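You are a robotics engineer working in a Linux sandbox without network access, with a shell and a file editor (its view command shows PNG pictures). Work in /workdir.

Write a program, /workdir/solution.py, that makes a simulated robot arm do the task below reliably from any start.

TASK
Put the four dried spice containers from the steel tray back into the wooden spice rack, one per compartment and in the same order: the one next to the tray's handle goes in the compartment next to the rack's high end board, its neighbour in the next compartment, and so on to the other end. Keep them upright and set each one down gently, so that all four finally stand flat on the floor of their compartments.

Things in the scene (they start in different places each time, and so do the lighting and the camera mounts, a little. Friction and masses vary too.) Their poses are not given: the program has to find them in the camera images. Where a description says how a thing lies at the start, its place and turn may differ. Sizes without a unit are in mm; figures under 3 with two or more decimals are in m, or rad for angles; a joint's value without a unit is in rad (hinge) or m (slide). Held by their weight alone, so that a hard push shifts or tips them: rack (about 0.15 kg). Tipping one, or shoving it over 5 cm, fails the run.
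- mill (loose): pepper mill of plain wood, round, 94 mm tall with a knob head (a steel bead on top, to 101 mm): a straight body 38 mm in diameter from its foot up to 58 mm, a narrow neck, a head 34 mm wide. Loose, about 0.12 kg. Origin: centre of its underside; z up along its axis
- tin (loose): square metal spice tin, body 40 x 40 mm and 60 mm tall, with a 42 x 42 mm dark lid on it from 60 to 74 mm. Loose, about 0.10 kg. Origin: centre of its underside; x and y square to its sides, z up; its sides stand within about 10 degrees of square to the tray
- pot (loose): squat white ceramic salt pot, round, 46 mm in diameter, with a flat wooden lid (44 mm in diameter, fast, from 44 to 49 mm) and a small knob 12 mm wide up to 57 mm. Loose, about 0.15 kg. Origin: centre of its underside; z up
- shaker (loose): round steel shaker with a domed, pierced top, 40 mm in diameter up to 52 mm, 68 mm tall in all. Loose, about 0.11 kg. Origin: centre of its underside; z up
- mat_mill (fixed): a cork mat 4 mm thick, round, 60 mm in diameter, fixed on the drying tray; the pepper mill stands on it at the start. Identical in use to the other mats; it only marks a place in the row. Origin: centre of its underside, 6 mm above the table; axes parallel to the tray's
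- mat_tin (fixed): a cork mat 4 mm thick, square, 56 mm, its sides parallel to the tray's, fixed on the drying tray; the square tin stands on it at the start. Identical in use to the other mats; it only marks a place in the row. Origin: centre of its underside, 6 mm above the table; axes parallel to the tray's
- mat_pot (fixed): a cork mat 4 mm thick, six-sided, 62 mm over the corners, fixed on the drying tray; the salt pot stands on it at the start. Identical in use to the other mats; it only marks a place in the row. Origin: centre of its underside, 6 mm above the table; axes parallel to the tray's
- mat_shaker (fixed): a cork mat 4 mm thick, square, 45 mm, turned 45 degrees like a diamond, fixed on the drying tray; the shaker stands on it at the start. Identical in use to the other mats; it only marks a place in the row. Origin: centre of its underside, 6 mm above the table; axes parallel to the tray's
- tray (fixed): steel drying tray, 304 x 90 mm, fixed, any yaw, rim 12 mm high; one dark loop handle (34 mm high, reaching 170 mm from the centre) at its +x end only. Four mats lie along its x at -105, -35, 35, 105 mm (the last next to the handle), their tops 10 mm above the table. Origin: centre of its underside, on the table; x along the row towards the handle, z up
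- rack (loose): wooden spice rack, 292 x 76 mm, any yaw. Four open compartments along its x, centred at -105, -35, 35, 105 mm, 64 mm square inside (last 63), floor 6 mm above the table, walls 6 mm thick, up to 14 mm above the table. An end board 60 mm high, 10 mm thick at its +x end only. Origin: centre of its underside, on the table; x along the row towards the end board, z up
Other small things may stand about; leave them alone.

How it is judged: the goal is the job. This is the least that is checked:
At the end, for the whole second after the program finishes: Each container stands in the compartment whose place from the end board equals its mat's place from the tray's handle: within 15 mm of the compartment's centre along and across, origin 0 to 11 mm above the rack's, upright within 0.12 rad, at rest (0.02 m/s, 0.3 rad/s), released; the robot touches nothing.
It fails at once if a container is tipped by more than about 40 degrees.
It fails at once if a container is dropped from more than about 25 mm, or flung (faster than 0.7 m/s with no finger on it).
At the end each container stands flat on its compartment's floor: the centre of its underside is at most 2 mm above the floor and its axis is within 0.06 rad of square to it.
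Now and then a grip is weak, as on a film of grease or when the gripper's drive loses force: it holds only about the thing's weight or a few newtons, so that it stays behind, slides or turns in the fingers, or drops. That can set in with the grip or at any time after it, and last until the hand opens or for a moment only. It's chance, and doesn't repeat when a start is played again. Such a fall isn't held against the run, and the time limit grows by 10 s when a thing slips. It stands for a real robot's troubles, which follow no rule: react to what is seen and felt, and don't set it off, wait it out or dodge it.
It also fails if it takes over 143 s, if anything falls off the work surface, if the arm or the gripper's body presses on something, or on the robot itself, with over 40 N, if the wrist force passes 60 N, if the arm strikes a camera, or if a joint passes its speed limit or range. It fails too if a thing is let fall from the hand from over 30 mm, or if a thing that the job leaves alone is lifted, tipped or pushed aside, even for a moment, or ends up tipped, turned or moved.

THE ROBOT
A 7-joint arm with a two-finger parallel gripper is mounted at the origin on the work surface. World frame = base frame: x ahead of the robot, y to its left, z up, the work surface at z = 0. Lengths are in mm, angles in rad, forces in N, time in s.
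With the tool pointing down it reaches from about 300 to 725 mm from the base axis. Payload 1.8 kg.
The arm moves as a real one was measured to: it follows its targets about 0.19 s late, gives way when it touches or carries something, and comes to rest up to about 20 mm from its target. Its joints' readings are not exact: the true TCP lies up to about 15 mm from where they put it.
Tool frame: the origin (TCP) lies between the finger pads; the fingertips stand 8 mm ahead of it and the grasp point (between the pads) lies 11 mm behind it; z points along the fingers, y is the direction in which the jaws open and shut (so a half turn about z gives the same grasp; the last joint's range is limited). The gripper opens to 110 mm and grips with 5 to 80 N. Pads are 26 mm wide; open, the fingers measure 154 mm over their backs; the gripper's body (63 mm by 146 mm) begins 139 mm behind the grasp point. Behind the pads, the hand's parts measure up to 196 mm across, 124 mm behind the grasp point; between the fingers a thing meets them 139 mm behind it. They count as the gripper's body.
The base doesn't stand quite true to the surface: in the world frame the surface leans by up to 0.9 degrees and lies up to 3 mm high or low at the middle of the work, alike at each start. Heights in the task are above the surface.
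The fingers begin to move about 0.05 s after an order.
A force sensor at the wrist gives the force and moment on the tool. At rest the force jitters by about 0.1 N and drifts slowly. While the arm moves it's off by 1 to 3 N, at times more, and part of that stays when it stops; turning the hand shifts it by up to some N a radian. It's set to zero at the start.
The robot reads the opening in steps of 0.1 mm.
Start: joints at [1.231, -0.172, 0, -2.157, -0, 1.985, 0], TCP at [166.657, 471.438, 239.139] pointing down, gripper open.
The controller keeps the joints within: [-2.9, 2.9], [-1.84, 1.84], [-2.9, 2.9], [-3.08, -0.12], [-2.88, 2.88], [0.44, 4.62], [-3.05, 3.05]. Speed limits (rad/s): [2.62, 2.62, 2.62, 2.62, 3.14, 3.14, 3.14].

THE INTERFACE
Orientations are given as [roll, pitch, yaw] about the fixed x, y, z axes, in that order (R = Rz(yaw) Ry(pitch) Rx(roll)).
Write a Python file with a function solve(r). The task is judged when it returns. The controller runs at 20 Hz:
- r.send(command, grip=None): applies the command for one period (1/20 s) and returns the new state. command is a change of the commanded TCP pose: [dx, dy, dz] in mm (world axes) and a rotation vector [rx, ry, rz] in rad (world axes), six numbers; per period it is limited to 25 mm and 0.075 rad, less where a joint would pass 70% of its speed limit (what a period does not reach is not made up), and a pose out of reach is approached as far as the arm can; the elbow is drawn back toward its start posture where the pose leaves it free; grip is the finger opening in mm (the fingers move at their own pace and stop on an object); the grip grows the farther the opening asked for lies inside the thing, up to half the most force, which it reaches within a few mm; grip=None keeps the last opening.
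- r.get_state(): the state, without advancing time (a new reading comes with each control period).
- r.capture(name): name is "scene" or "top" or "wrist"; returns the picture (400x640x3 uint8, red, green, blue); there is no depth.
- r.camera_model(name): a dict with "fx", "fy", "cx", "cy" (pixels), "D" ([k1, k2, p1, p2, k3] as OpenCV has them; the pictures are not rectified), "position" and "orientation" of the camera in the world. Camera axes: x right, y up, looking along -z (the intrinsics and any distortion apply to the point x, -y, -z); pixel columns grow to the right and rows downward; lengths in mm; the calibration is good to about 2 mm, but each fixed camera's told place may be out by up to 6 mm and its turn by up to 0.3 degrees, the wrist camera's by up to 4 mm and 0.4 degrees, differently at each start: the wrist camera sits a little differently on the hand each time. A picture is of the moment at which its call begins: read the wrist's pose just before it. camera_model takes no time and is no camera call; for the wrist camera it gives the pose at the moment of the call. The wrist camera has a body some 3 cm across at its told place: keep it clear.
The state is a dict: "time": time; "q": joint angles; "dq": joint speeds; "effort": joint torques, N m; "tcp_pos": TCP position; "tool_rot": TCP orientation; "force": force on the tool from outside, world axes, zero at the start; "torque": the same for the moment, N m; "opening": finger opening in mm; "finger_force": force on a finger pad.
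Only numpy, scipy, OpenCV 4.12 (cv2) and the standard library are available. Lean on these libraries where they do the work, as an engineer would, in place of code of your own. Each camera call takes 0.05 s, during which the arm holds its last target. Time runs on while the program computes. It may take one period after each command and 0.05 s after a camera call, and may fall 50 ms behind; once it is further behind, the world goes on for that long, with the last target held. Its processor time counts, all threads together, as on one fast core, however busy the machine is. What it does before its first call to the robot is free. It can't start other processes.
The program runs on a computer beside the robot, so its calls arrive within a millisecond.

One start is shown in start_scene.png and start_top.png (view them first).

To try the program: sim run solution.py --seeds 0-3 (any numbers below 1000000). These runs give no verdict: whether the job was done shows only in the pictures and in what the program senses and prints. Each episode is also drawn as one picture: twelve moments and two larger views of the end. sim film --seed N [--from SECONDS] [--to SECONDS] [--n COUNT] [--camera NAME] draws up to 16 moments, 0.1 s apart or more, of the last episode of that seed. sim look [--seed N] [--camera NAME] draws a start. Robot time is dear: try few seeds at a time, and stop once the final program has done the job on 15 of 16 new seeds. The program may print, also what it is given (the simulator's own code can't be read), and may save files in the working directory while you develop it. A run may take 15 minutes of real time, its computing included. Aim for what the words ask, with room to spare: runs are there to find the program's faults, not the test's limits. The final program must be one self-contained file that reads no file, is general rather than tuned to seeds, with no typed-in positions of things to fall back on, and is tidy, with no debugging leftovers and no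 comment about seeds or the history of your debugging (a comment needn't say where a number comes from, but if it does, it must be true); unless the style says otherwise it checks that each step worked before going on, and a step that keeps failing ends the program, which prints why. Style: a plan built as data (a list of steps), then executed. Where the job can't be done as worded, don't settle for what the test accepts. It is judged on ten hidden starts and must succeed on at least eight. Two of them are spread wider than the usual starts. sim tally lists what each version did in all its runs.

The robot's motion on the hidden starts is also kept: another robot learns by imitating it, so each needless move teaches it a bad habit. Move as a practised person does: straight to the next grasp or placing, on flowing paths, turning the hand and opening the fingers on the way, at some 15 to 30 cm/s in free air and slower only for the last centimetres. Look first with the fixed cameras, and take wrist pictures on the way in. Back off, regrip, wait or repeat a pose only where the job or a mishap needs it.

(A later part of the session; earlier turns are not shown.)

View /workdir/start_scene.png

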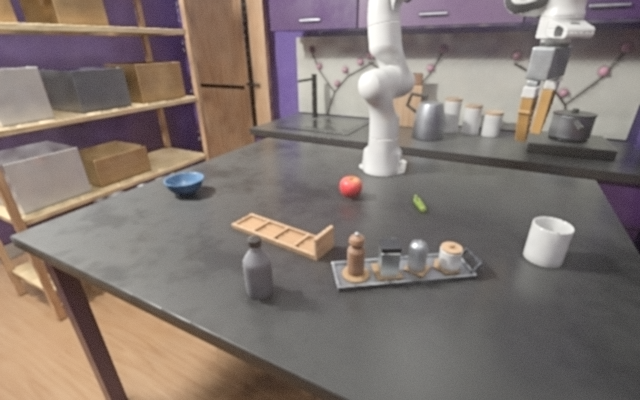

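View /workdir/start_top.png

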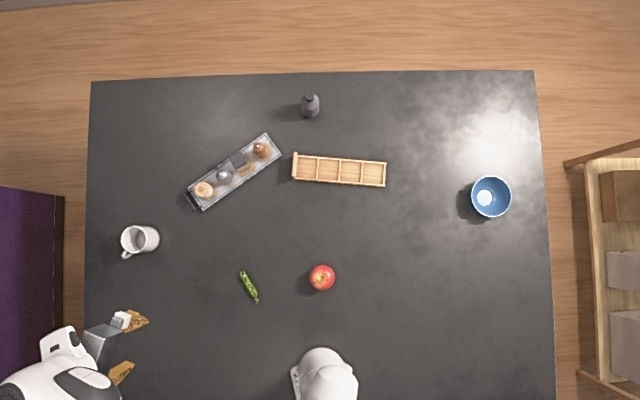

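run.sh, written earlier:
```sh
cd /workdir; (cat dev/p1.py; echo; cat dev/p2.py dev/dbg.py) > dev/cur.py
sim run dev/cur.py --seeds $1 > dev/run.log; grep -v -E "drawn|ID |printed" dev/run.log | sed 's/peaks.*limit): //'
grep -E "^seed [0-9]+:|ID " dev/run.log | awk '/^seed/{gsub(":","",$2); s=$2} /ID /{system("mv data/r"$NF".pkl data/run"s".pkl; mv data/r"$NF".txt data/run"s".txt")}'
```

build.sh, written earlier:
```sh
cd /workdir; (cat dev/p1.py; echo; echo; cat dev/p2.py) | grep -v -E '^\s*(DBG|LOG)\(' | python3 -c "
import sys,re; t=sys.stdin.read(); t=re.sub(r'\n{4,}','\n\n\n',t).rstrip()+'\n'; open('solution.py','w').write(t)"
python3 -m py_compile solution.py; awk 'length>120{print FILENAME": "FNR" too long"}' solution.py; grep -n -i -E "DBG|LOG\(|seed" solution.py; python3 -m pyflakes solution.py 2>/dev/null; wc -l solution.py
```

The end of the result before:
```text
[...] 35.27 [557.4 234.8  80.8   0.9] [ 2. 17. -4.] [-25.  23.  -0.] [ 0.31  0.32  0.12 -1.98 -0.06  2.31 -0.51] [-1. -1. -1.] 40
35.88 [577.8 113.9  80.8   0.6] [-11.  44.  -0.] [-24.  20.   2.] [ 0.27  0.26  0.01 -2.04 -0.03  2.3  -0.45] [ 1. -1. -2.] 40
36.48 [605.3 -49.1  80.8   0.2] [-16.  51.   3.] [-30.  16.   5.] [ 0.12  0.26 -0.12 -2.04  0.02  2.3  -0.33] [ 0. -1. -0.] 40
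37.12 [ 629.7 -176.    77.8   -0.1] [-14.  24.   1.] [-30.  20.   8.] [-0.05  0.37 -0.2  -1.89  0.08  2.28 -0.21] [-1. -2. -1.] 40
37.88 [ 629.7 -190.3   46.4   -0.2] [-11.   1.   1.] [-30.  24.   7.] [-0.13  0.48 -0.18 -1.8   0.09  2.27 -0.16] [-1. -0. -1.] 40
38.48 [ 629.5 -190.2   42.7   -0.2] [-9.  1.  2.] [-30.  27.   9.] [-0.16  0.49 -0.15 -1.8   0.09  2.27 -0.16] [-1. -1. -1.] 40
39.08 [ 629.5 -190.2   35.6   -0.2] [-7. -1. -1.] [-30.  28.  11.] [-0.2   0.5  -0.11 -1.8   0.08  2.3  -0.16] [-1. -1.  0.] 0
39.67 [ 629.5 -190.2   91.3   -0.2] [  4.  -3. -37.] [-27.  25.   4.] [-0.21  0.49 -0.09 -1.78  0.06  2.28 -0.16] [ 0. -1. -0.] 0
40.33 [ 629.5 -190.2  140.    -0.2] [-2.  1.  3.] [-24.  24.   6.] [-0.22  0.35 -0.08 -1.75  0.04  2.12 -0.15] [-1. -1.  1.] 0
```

```bash
cd /workdir; cat > /tmp/c.py <<'EOF'
import pickle,sys,numpy as np
sys.path.insert(0,'.')
from solution import *
np.set_printoptions(precision=2,suppress=True,linewidth=200)
R=[]
for s in range(60):
    d=pickle.load(open(f'data/s{s}.pkl','rb'))
    rack,tray,order,cl=survey(View(d['top'],d['top_m']),View(d['scene'],d['scene_m']))
    for nm,f in (('rack',rack),('tray',tray)):
        r=np.hypot(*f(box(SLOTS,(0,),(0,)))[:,:2].T); R.append((round(r.max()),round(r.min()),round(np.hypot(*f.p[:2])),s,nm,f.p[:2].round().tolist()))
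print(sorted(R)[::-1][:14]); print(sorted(R,key=lambda r:r[1])[:5])
for nm in('rack','tray'):
    P=np.array([r[5] for r in R if r[4]==nm]); c=[r[2] for r in R if r[4]==nm]; print(nm,P.min(0),P.max(0),np.abs(P[:,1]).min(),min(c),max(c))
L,_=pickle.load(open('data/run111.pkl','rb')); T=[a for k,a in L if k=='tick']
from scipy.optimize import least_squares
def el(v,Lt):
    w=to_pose(v)((0,0,-Lt)); d=np.hypot(np.hypot(*w[:2])-88,w[2]-333); return d
q4=np.array([a[0]['q'][3] for a in T]); dt=np.sqrt(326.6**2+392.8**2+2*326.6*392.8*np.cos(q4+.467))
r=least_squares(lambda x:np.array([el(a[2],x[0]) for a in T])-dt,[340.]); print(r.x,np.abs(r.fun).max())
EOF
python3 /tmp/c.py
```

```text
[(816, 619, 717, 49, 'rack', [664.0, -268.0]), (787, 598, 691, 58, 'rack', [630.0, 285.0]), (770, 619, 691, 2, 'rack', [631.0, -281.0]), (760, 568, 663, 20, 'rack', [629.0, 208.0]), (758, 589, 671, 48, 'rack', [602.0, -296.0]), (753, 544, 648, 5, 'rack', [636.0, 122.0]), (748, 607, 673, 27, 'rack', [613.0, 277.0]), (743, 628, 680, 51, 'rack', [604.0, 312.0]), (740, 601, 666, 55, 'rack', [584.0, 320.0]), (740, 540, 639, 8, 'rack', [565.0, -300.0]), (735, 543, 637, 47, 'rack', [565.0, -294.0]), (726, 520, 623, 19, 'rack', [564.0, 264.0]), (724, 562, 640, 54, 'tray', [627.0, -126.0]), (720, 685, 695, 58, 'tray', [633.0, -286.0])]
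[(561, 351, 456, 28, 'rack', [438.0, -128.0]), (572, 379, 474, 54, 'rack', [432.0, 195.0]), (577, 389, 480, 29, 'rack', [460.0, -138.0]), (550, 399, 469, 44, 'rack', [453.0, -119.0]), (611, 401, 506, 24, 'rack', [437.0, 256.0])]
rack [ 432. -313.] [664. 320.] 86.0 456 717
tray [ 393. -292.] [666. 313.] 64.0 452 695
[340.6] 2.110617388024025
```

```bash
cd /workdir; cp solution.py dev/solution_v1.py; cat > /tmp/e.py <<'EOF'
import sys; sys.path.insert(0,'dev')
from ed import F
f=F('dev/p2.py')
f.rep('''        self.hurried_at = -np.inf
''','')
f.cut('''        if self.haste > 0.62:''','''        self.offset += change''','''        offset = np.clip(error, -OFFSET_LIMIT, OFFSET_LIMIT)
        if np.linalg.norm(state["force"]) < 10:  # in free air, any excess is motion that the controller has dropped
            self.commands = [command + 0.3 * (error - offset) for command in self.commands]
            self.expected = [pose + 0.3 * (error - offset) for pose in self.expected]
        change = OFFSET_GAIN * (offset - self.offset)
''')
f.rep('''    def solids(self, pose):
''','''    @property
    def planned_hold(self):
        """Where it will be in the tool frame once it has been grasped standing."""
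        return to_pose(np.r_[0, 0, self.kind.grip_height, attitude(0, self.hand_lean)]).inv()

    def solids(self, pose):
''')
f.rep('''JOINT_7_ROOM = 2.5
''','''JOINT_7_ROOM = 2.5
EASY_STRETCH = 675  # of the 719 from shoulder to wrist that a straight arm spans
''')
f.rep('''def comfortable(goal):
    """Whether the wrist is within the arm's reach and the last joint well within its range."""
    wrist = to_pose(goal)((0, 0, -340))
''','''def wrist_of(goal):
    return to_pose(goal)((0, 0, -340))


def stretch(goal):
    """The distance from shoulder to wrist that a tool vector asks for, once the hand is lifted from it."""
    x, y, z = wrist_of(goal)
    return np.hypot(np.hypot(x, y) - 88, z + 80 - 333)


def comfortable(goal):
    """Whether the wrist is within the arm's reach and the last joint well within its range."""
    wrist = wrist_of(goal)
''')
f.rep('''        sources = {item: self.grasp_goal(item)''','''        for item in self.items:
            self.choose_lean(item)
        sources = {item: self.grasp_goal(item)''')
f.rep('''item.spheres(Pose((0, 0, item.kind.grip_height), FLIP)))''','''item.spheres(item.planned_hold))''')
f.rep('''else Pose((0, 0, item.kind.grip_height), FLIP)
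''','''else item.planned_hold
''')
f.rep('''    def choose_grasp(self, item):''','''    def choose_lean(self, item):
        """Lean the hand as little as reach allows. It leans alike at both ends, so the container stays upright."""
        strains = {}
        for lean in 0.03 * np.arange(-11, 12):
            item.hand_lean = lean
            strains[lean] = (max(EASY_STRETCH, stretch(self.grasp_goal(item)), stretch(self.place_goal(item)))
                             + 60 * abs(lean))
        item.hand_lean = min(strains, key=strains.get)

    def choose_grasp(self, item):''')
f.rep('''        sightings = []

''','''        sightings = []
        if not item.pose.lies:
            self.choose_lean(item)

''')
f.rep("FLIP if item.kind.square else hold.R)","item.planned_hold.R if item.kind.square else hold.R)")
f.rep('''            item.slid += pose.p[2] - seen.p[2]
            item.local = Pose(item.local.p + (0, 0, pose.p[2] - seen.p[2]), item.local.R)
''','''            item.slid += pose.p[2] - seen.p[2]
            item.local = tool.inv() @ Pose((*pose.p[:2], seen.p[2]), pose.R)
''')
f.rep('''            bottomed = left < 0 and arm.at[2] - target()[2] + item.slid < (-20 if item.hand_lean else -7)
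''','''            bottomed = left < 0 and target()[2] - arm.at[2] - item.slid > 7 + 12 * np.linalg.norm(arm.reference[3:5])
''')
f.rep("np.linalg.norm(way[3:5]) > 0.2 else 1.0  # a change of lean","np.linalg.norm(way[3:5]) > 0.35 else 1.0  # a change of lean")
f.rep('''            clear_of_walls = np.linalg.norm(arm.at[:2] - target()[:2]) < 4
            if arm.at[2] < target()[2] + 5 or attempt and clear_of_walls:
''','''            off_centre = np.linalg.norm(arm.at[:2] - target()[:2])
            if off_centre < 12 and arm.at[2] < target()[2] + 5 or attempt and off_centre < 4:
''')
f.rep('''        pushes = []
        for left in self.travel(partial(self.grasp''','''        DBG('lean', item.name, item.hand_lean, stretch(self.grasp_goal(item)), stretch(self.place_goal(item)))
        pushes = []
        for left in self.travel(partial(self.grasp''')
f.save()
EOF
python3 /tmp/e.py; bash dev/run.sh 111,49,58; python3 dev/sum.py 111 49 58; grep "^lean" data/run{111,49,58}.txt
```

```text
seed 111: ran (36.03 s, 0.53 s of it while the program computed)
  {'wrist_N': 7.95, 'joint_speed': 0.36}
    the mill slips in the fingers
    all four containers stand in the rack
seed 49: ran (35.58 s, 0.53 s of it while the program computed)
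  {'wrist_N': 8.72, 'joint_speed': 0.37}
    all four containers stand in the rack
seed 58: ran (43.15 s, 0.55 s of it while the program computed)
  {'wrist_N': 6.2, 'joint_speed': 0.25}
    the tin slips in the fingers
    all four containers stand in the rack
3 run
== seed 111
MISHAP 4.83 the mill slips in the fingers
  hold 0.57 -0.34 31.06 [-0.49 -0.19 31.1] | wall [4.7 -1.6] | touched 9.68 0.75 [1.4 1.4] | item mill 0.60 [-0.46 -0.26 7.3] 3.14
  hold 0.75 -3.72 22.46 [-3.4 0.03 22.5] | wall [2.2 -1.7] | touched 17.18 0.80 [-0.34 -0.91] | item pot 0.68 [-0.06 1.0 4.5] -3.13
  hold 0.67 0.29 24.87 [-0.31 0.70 24.9] | wall [0.23 1.7] | touched 25.13 -0.24 [-0.42 1.1] | item tin 0.73 [-0.65 -2.4 5.5] 3.10
  hold 0.71 -0.08 26.02 [0.12 1.0 26.0] | wall [1.5 1.2] | touched 33.28 -0.12 [1.9 0.22] | item shaker 0.78 [-1.6 -1.3 6.7] -2.36
  min {'fix': 0.59, 'item': 0.59, 'hold': 0.57}
== seed 49
  hold 0.75 1.03 25.21 [1.2 0.13 25.2] | wall [-1.5 0.88] | touched 8.68 0.40 [-2.6 2.1] | item pot 0.69 [3.6 -3.1 6.1] -3.12
  hold 0.57 -0.48 30.86 [-0.36 1.2 30.8] | wall [0.39 1.5] | touched 16.68 -0.28 [0.04 0.51] | item mill 0.52 [-0.69 -1.8 6.1] -3.14
  hold 0.67 -0.74 26.58 [-0.74 0.94 26.6] | wall [3.3 -2.2] | touched 25.23 0.30 [0.47 0.92] | item shaker 0.68 [-0.49 -1.4 6.8] -2.36
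  hold 0.66 -4.82 24.55 [-4.2 0.01 24.7] | wall [3.7 -3.1] | touched 32.78 -1.42 [4.2 -1.9] | item tin 0.84 [-5.4 1.8 5.1] 3.14
  min {'fix': 0.62, 'item': 0.52, 'hold': 0.57}
== seed 58
  hold 0.47 -3.63 30.64 [-2.7 -0.17 30.8] | wall [-1.2 -0.38] | touched 10.50 1.81 [1.0 -0.42] | item mill 0.60 [2.8 0.53 5.3] -0.01
  hold 0.67 -0.07 27.37 [0.76 0.11 27.4] | wall [-1.0 -2.2] | touched 20.00 -0.00 [-0.93 -0.24] | item shaker 0.73 [1.7 -0.36 5.7] 0.82
MISHAP 25.45 the tin slips in the fingers
  hold 0.65 -0.57 29.02 [0.36 -1.6 29.0] | wall [2.7 -1.6] | touched 30.40 -0.00 [3.4 1.5] | item tin 0.75 [-1.8 2.9 6.4] 3.14
  hold 0.69 -0.23 25.58 [0.68 0.50 25.6] | wall [2.7 -1.4] | touched 40.35 0.16 [-0.29 -0.87] | item pot 0.65 [0.34 0.01 7.5] 0.00
  min {'fix': 0.75, 'item': 0.49, 'hold': 0.47}
data/run111.txt:lean mill 0.00 588.13 512.82
data/run111.txt:lean mill 0.00 598.53 514.96
data/run111.txt:lean pot -0.15 396.76 673.13
data/run111.txt:lean tin 0.00 481.73 655.36
data/run111.txt:lean shaker 0.00 538.49 586.98
data/run49.txt:lean pot 0.00 454.15 672.29
data/run49.txt:lean mill 0.00 521.47 617.17
data/run49.txt:lean shaker 0.00 582.56 553.71
data/run49.txt:lean tin -0.24 352.31 668.35
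data/run58.txt:lean mill -0.12 612.46 672.81
data/run58.txt:lean shaker 0.00 622.43 656.83
data/run58.txt:lean tin 0.00 635.54 595.56
data/run58.txt:lean tin 0.00 629.09 596.09
data/run58.txt:lean pot 0.00 652.28 534.63
```

```bash
cd /workdir; python3 dev/ends.py 49 58; cp pics/a.png pics/b.png; bash dev/run.sh 48,5 "EASY_STRETCH=540;_MODE='none';_NTH=9"; python3 dev/sum.py 48 5; grep "^lean" data/run{48,5}.txt; python3 dev/ends.py 48 5; python3 -c "
import cv2,numpy as np; cv2.imwrite('pics/a.png',np.vstack([cv2.imread('pics/b.png'),cv2.imread('pics/a.png')]))"
```

View /workdir/pics/a.png

```text
seed 48: ran (38.66 s, 0.51 s of it while the program computed)
  {'wrist_N': 6.44, 'joint_speed': 0.24}
    the tin slips in the fingers
    all four containers stand in the rack
seed 5: ran (34.43 s, 0.57 s of it while the program computed)
  {'wrist_N': 7.42, 'joint_speed': 0.54}
    all four containers stand in the rack
2 run
== seed 48
  hold 0.53 -11.56 29.90 [-11.2 -0.44 30.0] | wall [7.2 -2.6] | touched 9.06 2.87 [4.1 -1.5] | item mill 0.63 [2.4 -0.76 6.4] 0.00
  hold 0.75 -0.95 24.83 [-0.31 0.81 24.8] | wall [2.1 -0.15] | touched 16.66 0.44 [2.4 -0.99] | item pot 0.67 [1.8 -1.3 6.4] 0.00
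  hold 0.75 -2.24 27.13 [-1.7 0.03 27.2] | wall [2.3 -0.02] | touched 24.46 0.97 [2.9 -1.0] | item shaker 0.75 [3.6 -2.1 6.1] 0.71
  held tin 30.71 0.45 0.54 9.00 SLID
MISHAP 32.21 the tin slips in the fingers
  held tin 34.46 0.33 0.43 10.00 SLID
  hold 0.37 -10.59 28.67 [-10.2 1.7 28.8] | wall [0.28 0.84] | touched 35.96 -5.89 [0.07 0.18] | item tin 0.62 [0.61 -0.91 5.8] -0.07
  min {'fix': 0.67, 'item': 0.39, 'hold': 0.37}
== seed 5
  hold 0.79 -9.03 21.65 [-8.1 0.24 22.0] | wall [3.2 2.8] | touched 9.22 2.66 [1.4 0.06] | item pot 0.65 [-0.93 1.1 5.3] 0.00
  hold 0.74 -5.87 27.99 [-5.1 0.39 28.2] | wall [3.0 -3.4] | touched 17.23 0.27 [4.1 -0.02] | item shaker 0.78 [-3.3 1.9 5.4] 0.80
  hold 0.63 -0.32 27.08 [1.5 -3.0 27.2] | wall [1.9 -1.7] | touched 23.98 1.11 [3.2 0.23] | item tin 0.79 [-2.1 3.4 6.7] 3.13
  hold 0.57 4.92 30.44 [5.4 0.15 30.4] | wall [2.0 0.86] | touched 31.68 -0.29 [3.5 0.14] | item mill 0.55 [-2.0 1.2 8.1] 0.00
  min {'fix': 0.78, 'item': 0.55, 'hold': 0.57}
data/run48.txt:lean mill -0.33 510.03 588.63
data/run48.txt:lean pot 0.00 469.06 518.82
data/run48.txt:lean shaker -0.12 480.57 539.05
data/run48.txt:lean tin -0.33 477.57 536.58
data/run48.txt:lean tin -0.33 462.86 537.19
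data/run5.txt:lean pot -0.33 497.78 564.13
data/run5.txt:lean shaker -0.24 530.01 533.50
data/run5.txt:lean tin -0.03 534.47 537.34
data/run5.txt:lean mill 0.15 539.96 527.94
```

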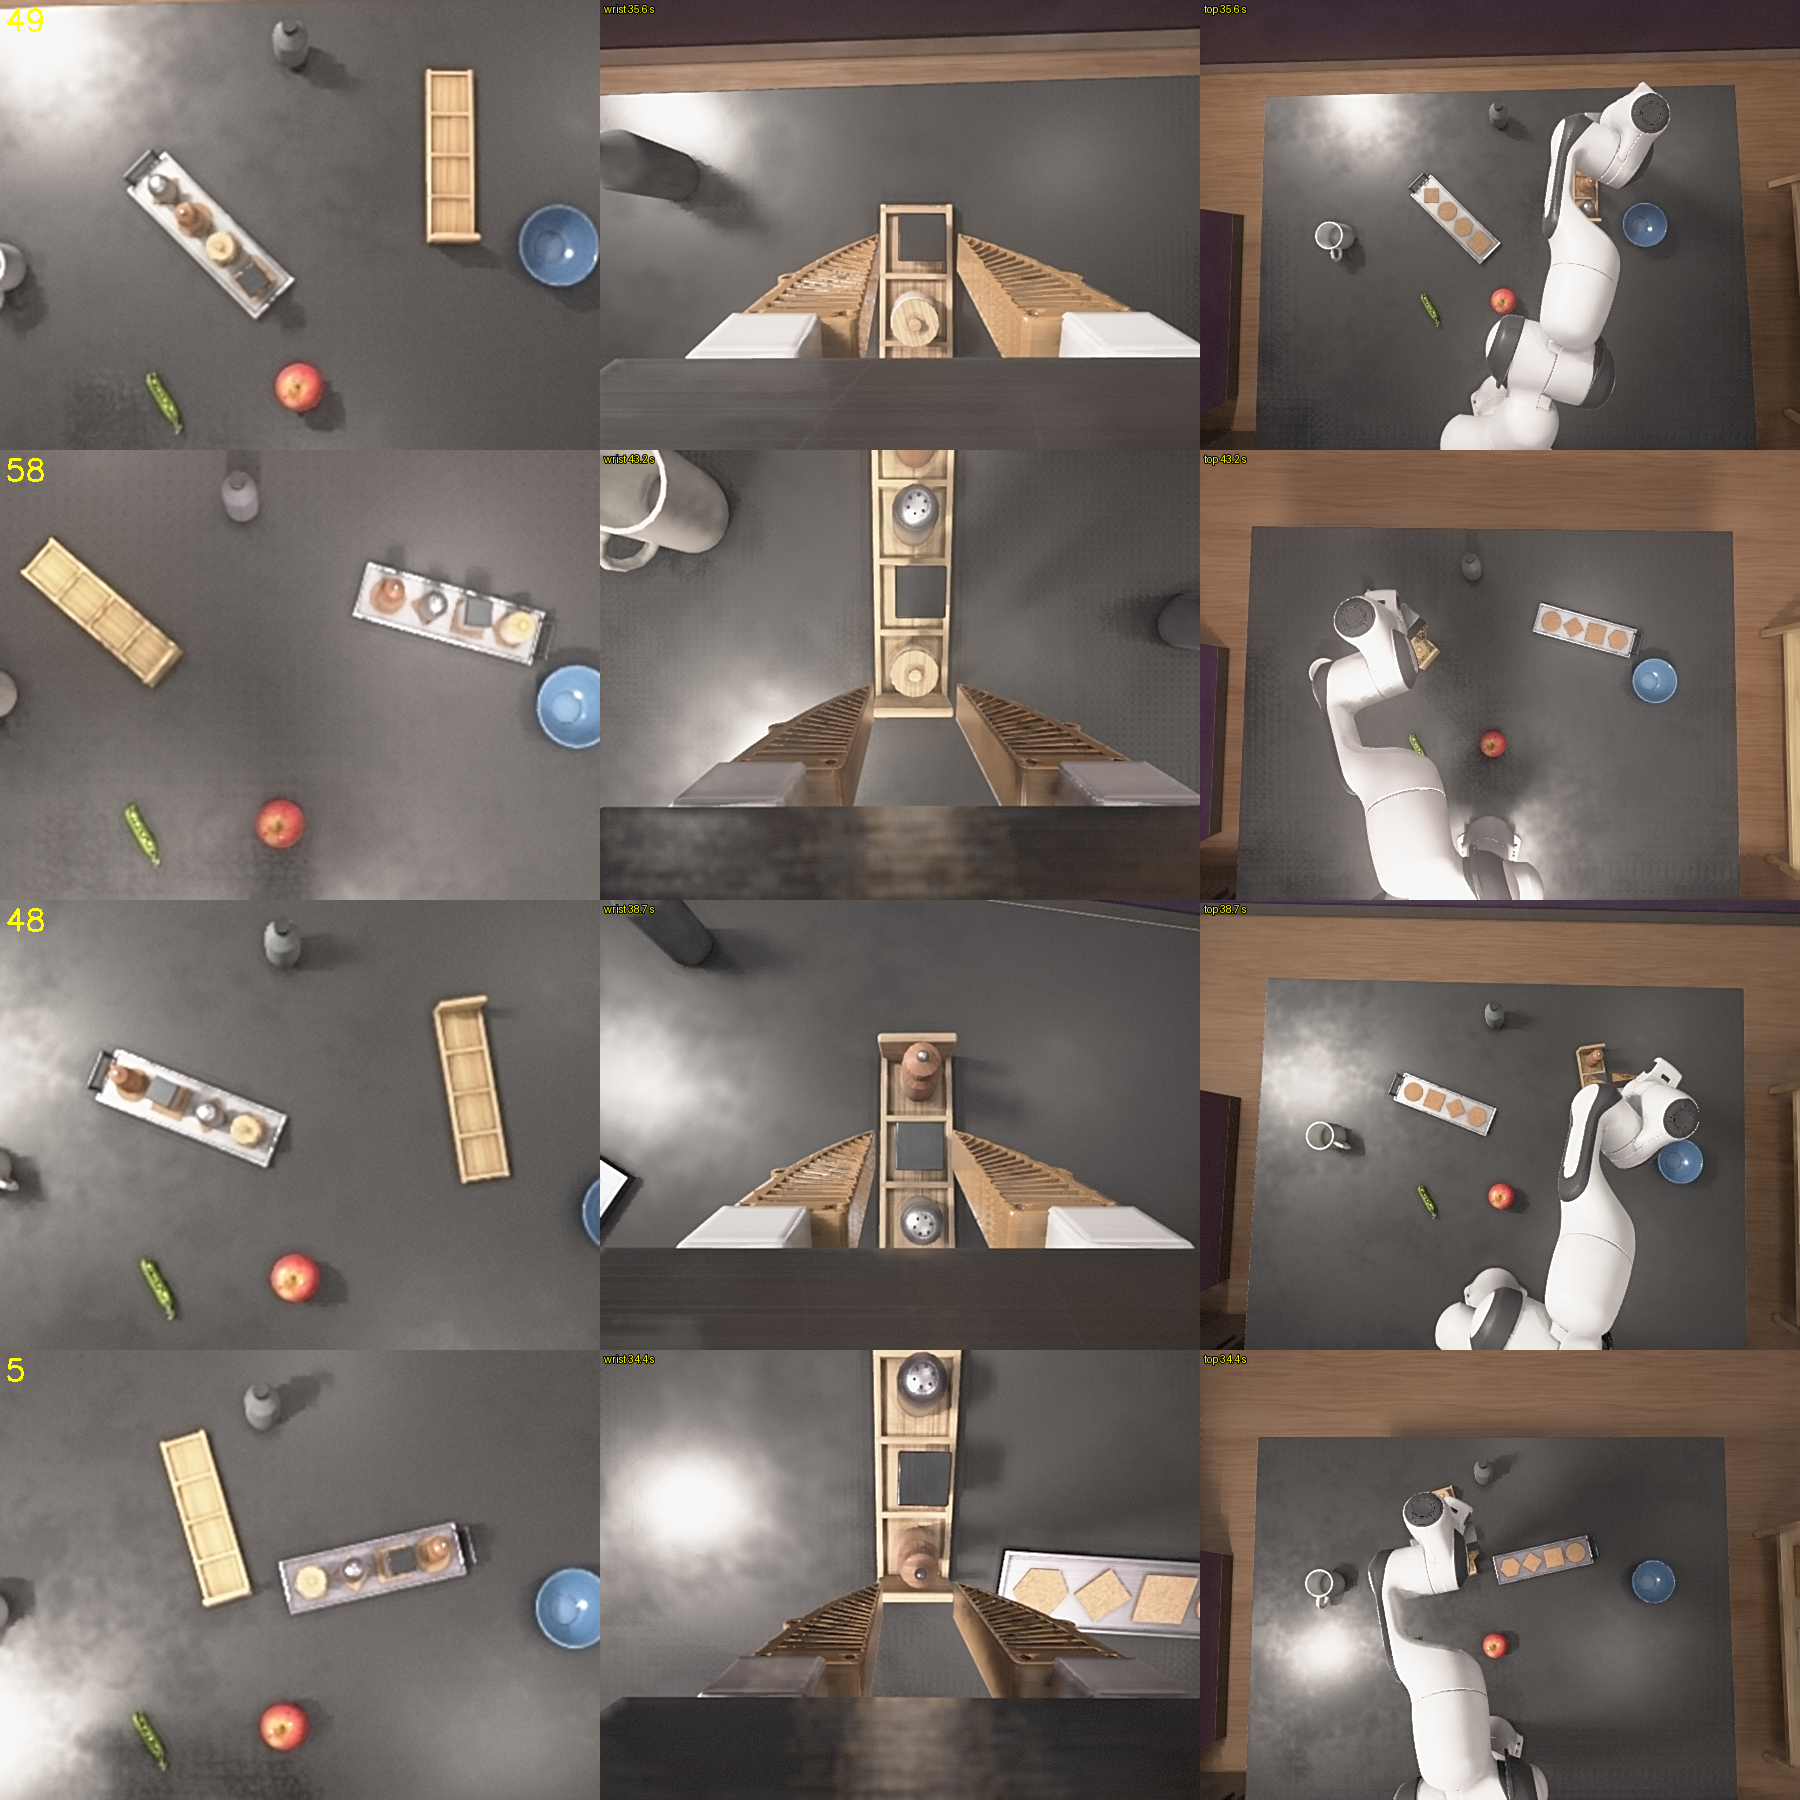

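```bash
cd /workdir; grep -v "    down" data/run48.txt | tail -42 | cut -c1-120; python3 dev/show.py 48 28 36.5
```

View /workdir/pics/a.png

```text
  held shaker 23.91 0.72 0.72 4.00 
  fix 23.91 0.83 [-0.02 0.30 -0.14] 0.00 [-0.01 0.02] z 2.93
  touched 24.46 0.97 [2.9 -1.0]
lean tin -0.33 477.57 536.58
arch 24.61 top 122.64 gate 113.24 cross 0.48 2.68 fall 2.95 0.99
  fix 25.31 0.83 [0.23 -0.97 -0.34] -0.00 [-0.01 0.02] z 2.59
  item shaker 0.75 [3.6 -2.1 6.1] 0.71
  fix 27.26 0.75 [-0.47 -3.8 -1.3] -0.00 [-0.01 0.01] z 4.54
  fix 27.71 0.78 [1.4 2.0 0.54] 0.00 [-0.01 0.00] z 5.09
  item tin 0.79 [3.3 -2.1 10.0] -0.08
  fix 27.91 0.79 [0.07 0.21 0.37] 0.00 [-0.01 0.00] z 5.46
  item tin 0.78 [3.3 -2.1 10.0] -0.08
  fix 28.46 0.79 [-1.1 1.6 0.28] 0.00 [-0.01 0.00] z 5.74
  item tin 0.79 [3.2 -2.0 10.0] -0.08
  at grasp 28.61 [0.59 -1.8 2.4 0.00 0.01 -0.01]
  gripped 28.96 39.42 39.97 [0.87 0.04 -2.0 0.00 0.01 -0.01]
  hold 0.79 -9.43 26.46 [-9.1 -0.18 26.6]
arch 28.96 top 81.68 gate 62.65 cross 0.35 2.64 fall 2.61 0.61
  held tin 29.61 0.74 0.72 4.00 
  held tin 30.71 0.45 0.54 9.00 SLID
arch 30.71 top 85.68 gate 68.83 cross 0.00 0.30 fall 0.28 0.65
MISHAP 32.21 the tin slips in the fingers
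lean tin -0.33 462.86 537.19
arch 32.21 top 39.34 gate 31.74 cross 0.00 0.30 fall 0.00 0.43
  item tin 0.39 [575.9 -55.8 -0.00] 0.74
  at grasp 32.71 [2.0 -2.4 2.7 -0.01 -0.01 -0.02]
  gripped 33.06 38.66 39.91 [1.3 0.14 0.60 -0.01 -0.00 -0.00]
  hold 0.37 -10.59 28.67 [-10.2 1.7 28.8]
arch 33.06 top 74.31 gate 63.66 cross 0.35 1.35 fall 1.42 0.54
  held tin 33.76 0.43 0.47 6.00 
  held tin 34.46 0.33 0.43 10.00 SLID
  fix 34.46 0.83 [1.6 -0.48 -0.22] 0.00 [-0.01 0.02] z 2.37
  held tin 34.76 0.72 0.65 4.00 
  fix 34.76 0.82 [-1.9 0.68 -0.40] -0.00 [-0.01 0.02] z 1.96
  held tin 34.96 0.74 0.66 4.00 
  fix 34.96 0.82 [-0.54 0.27 -0.42] -0.00 [-0.01 0.02] z 1.54
  held tin 35.41 0.76 0.69 4.00 
  fix 35.41 0.81 [0.06 -0.04 -0.19] 0.00 [-0.01 0.02] z 1.35
  touched 35.96 -5.89 [0.07 0.18]
arch 36.11 top 137.35 gate 101.73 cross 0.00 0.30 fall 0.97 0.00
  fix 36.81 0.82 [0.44 -0.43 -0.02] -0.00 [-0.01 0.02] z 1.33
  item tin 0.62 [0.61 -0.91 5.8] -0.07
```

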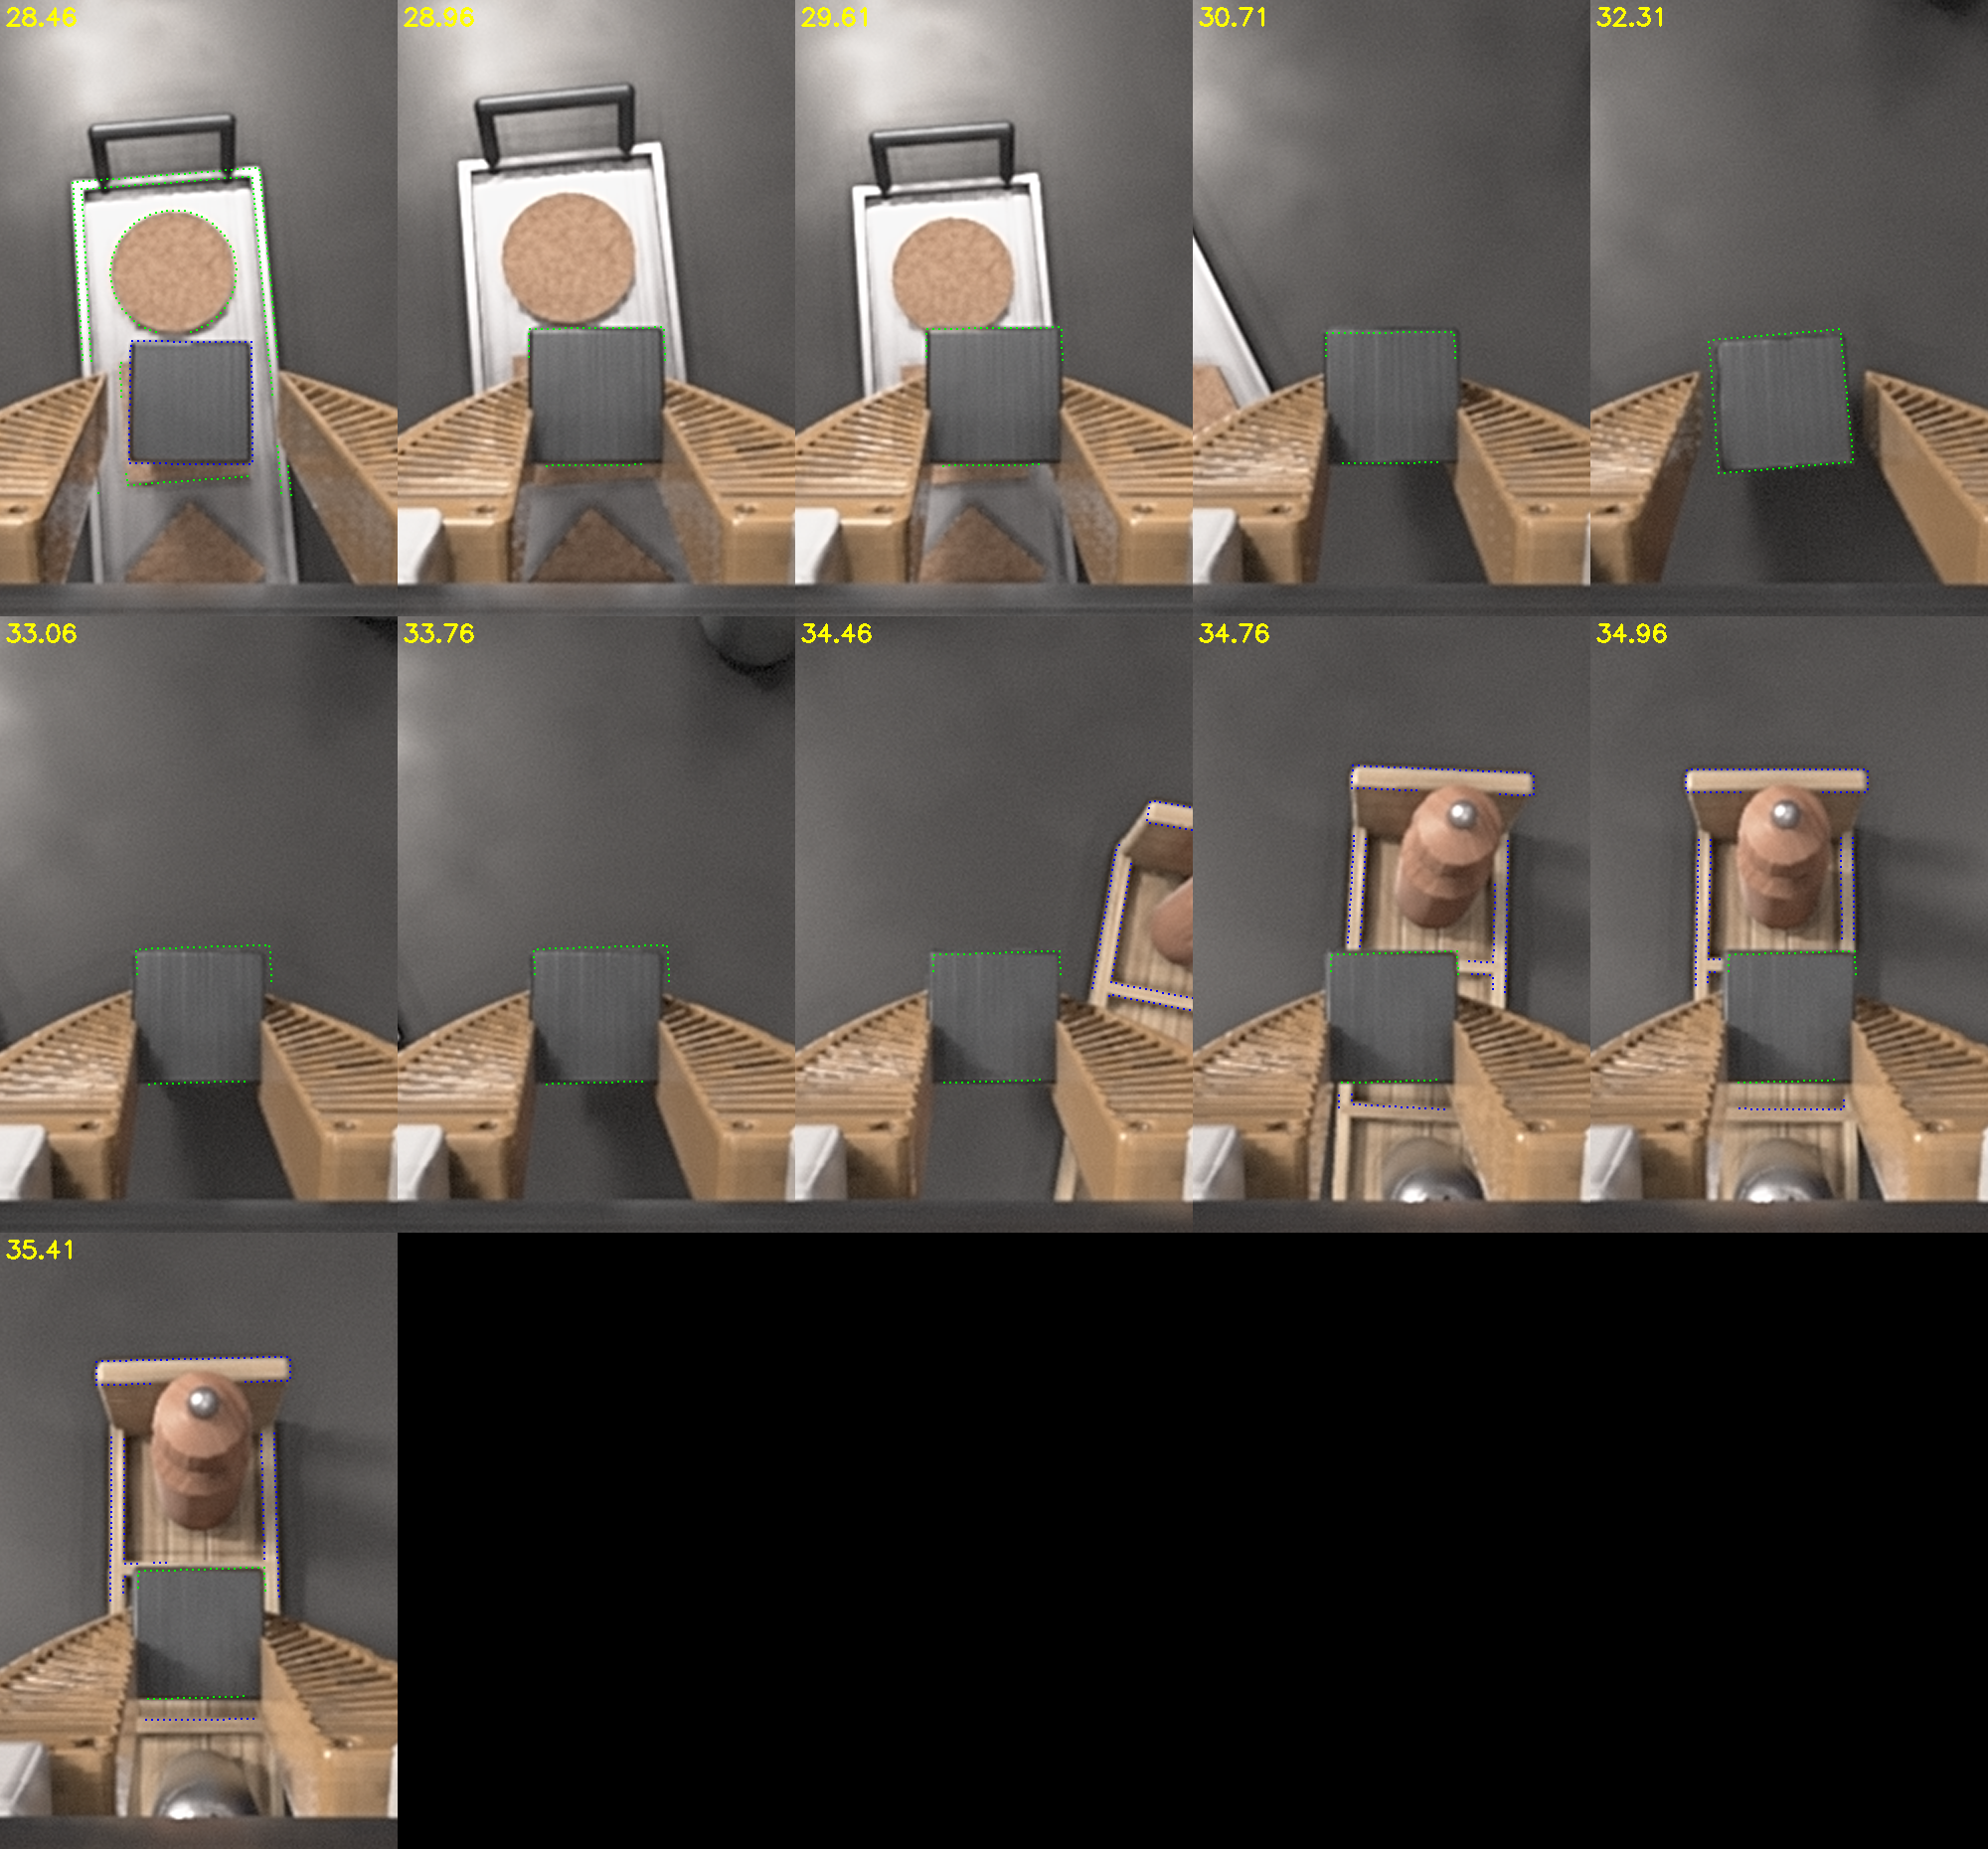

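```bash
cd /workdir; bash dev/build.sh; python3 - <<'EOF'
import pickle,sys,numpy as np
sys.path.insert(0,'.')
from solution import *
d=pickle.load(open('data/s45.pkl','rb')); ims=[]
for n in('top','scene'):
    v=View(d[n],d[n+'_m']); big=cv2.resize(d[n],None,fx=6,fy=6,interpolation=cv2.INTER_CUBIC)
    for z in (0,50,100,150,200):
        u=((v.project(np.array([805,-8,z]))+.5)*6).astype(int); cv2.circle(big,tuple(map(int,u)),3,(255,0,0),-1); cv2.putText(big,str(z),(int(u[0])+60,int(u[1])),0,.6,(255,255,0),2)
    u=(v.project(np.array([805,-8,90]))*6).astype(int); ims.append(big[u[1]-300:u[1]+300,u[0]-300:u[0]+300])
cv2.imwrite('pics/a.png',np.hstack(ims)[...,::-1])
EOF
sed -n '418,520p' solution.py
```

View /workdir/pics/a.png

```text
375:    patch = np.log(view.plan_view(tray @ level(167, 0, 28), 8, 34, 1)[0].mean(2) + 20)
414:    grey = np.log(cv2.GaussianBlur(picture.astype(np.float32).mean(2), (0, 0), 0.7) + 20)
1242 solution.py
    free &= ~(within(grid, tray, 165, 58) | within(grid, tray @ level(165, 0), 28, 55)
              | within(grid, rack @ level(141, 0), 40, 68))
    return rack, tray, find_order(top, tray), find_clutter(picture, grey, free, grid)


# ---------------------------------------------------------------- the arm

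DT = 0.05
OFFSET_LIMIT = np.array([30, 30, 25, 0.06, 0.06, 0.06])
# Tilt is corrected only slowly: forcing the sticking wrist joints would shake the fingertips.
OFFSET_GAIN = np.array([0.5, 0.5, 0.35, 0.01, 0.01, 0.2])
LEAD = np.array([1.5, 1.5, 0, 0, 0, 0])  # periods for which the offset's drift is foreseen
JOINT_SPEED_LIMITS = np.array([2.62] * 4 + [3.14] * 3)
FLIP = np.diag([1.0, -1.0, -1.0])  # the tool pointing down at zero yaw


def to_pose(v):
    """The tool pose for a vector (x, y, z, tilt about x, tilt about y, yaw)."""
    return Pose(v[:3], turn((v[3], v[4], 0)) @ turn((0, 0, v[5])) @ FLIP)


def attitude(yaw, lean=0.0):
    """The last three entries of such a vector for a hand that leans towards its own x axis."""
    return -lean * np.sin(yaw), lean * np.cos(yaw), yaw


def to_vector(pose, near_yaw):
    up = -pose.R[:, 2]
    tilt = np.array([-up[1], up[0], 0]) / np.sinc(np.arccos(np.clip(up[2], -1, 1)) / np.pi)
    yaw = Pose(R=turn(-tilt) @ pose.R).yaw
    return np.r_[pose.p, tilt[:2], near_yaw + wrap(yaw - near_yaw)]


def fingertips(opening):
    return [Part(np.vstack([box((-12, 12), (s * opening / 2, s * (opening / 2 + 1.5)), (8,)),
                            box((-13, 13), (s * opening / 2, s * (opening / 2 + 17)), (-45,))]), ANY)
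            for s in (-1, 1)]


def hand_solids(opening, front=8):
    """What of the hand shows in the wrist picture, in the tool frame."""
    half = opening / 2
    fingers = [np.vstack([box((-13, 13), (s * half, s * (half + 3 + (8 - front) / 2)), (front,)),
                          box((-14, 14), (s * half, s * (half + 36)), (-80,)),
                          box((-15, 15), (s * half, s * (half + 42)), (-135,))]) for s in (-1, 1)]
    return fingers + [box((-60, 25), (-150, 150), (-140,))]


class Arm:
    """Follows a reference pose, cancelling the offset at which the arm rests from its target."""

    def __init__(self, robot):
        self.robot = robot
        self.state = robot.get_state()
        self.at = to_vector(self.tool, self.state["tool_rot"][2])
        self.reference = self.at.copy()
        self.commands = [self.at.copy()] * 3
        self.expected = [self.at.copy()] * 2
        self.offset, self.drift = np.zeros(6), np.zeros(6)
        self.velocity = np.zeros(6)
        self.camera_shift = np.zeros(3)

    @property
    def tool(self):
        return from_euler(self.state["tcp_pos"], self.state["tool_rot"])

    @property
    def haste(self):
        """The fastest joint's share of its speed limit."""
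        return np.abs(self.state["dq"] / JOINT_SPEED_LIMITS).max()

    def _read(self, state):
        """Take a new reading; what a second-order lag does not explain is the arm's offset."""
        periods = round((state["time"] - self.state["time"]) / DT)
        if not periods:
            return
        for _ in range(periods):
            lagged = 1.457 * self.expected[1] - 0.603 * self.expected[0] + 0.146 * self.commands[0]
            self.expected = [self.expected[1], lagged]
            self.commands = self.commands[1:] + self.commands[-1:]
        self.state = state
        before, self.at = self.at, to_vector(self.tool, self.at[5])
        self.velocity = (self.at - before) / (periods * DT)
        error = self.at - self.expected[1]
        offset = np.clip(error, -OFFSET_LIMIT, OFFSET_LIMIT)
        if np.linalg.norm(state["force"]) < 10:  # in free air, any excess is motion that the controller has dropped
            self.commands = [command + 0.3 * (error - offset) for command in self.commands]
            self.expected = [pose + 0.3 * (error - offset) for pose in self.expected]
        change = OFFSET_GAIN * (offset - self.offset)
        self.offset += change
        self.drift += 0.5 * (change - self.drift)

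    def step(self, reference, grip=None):
        self.reference = np.array(reference)
        last = self.commands[-1]
        change = self.reference - self.offset - LEAD * self.drift - last
        change /= max(1, np.linalg.norm(change[:3]) / 24, np.linalg.norm(change[3:]) / 0.072)
        self.commands[-1] = last + change
        rotation = cv2.Rodrigues(to_pose(last + change).R @ to_pose(last).R.T)[0].ravel()
        self._read(self.robot.send([*change[:3], *rotation], grip))

    def fixed_view(self, name):
        view = View(self.robot.capture(name), self.robot.camera_model(name))
```

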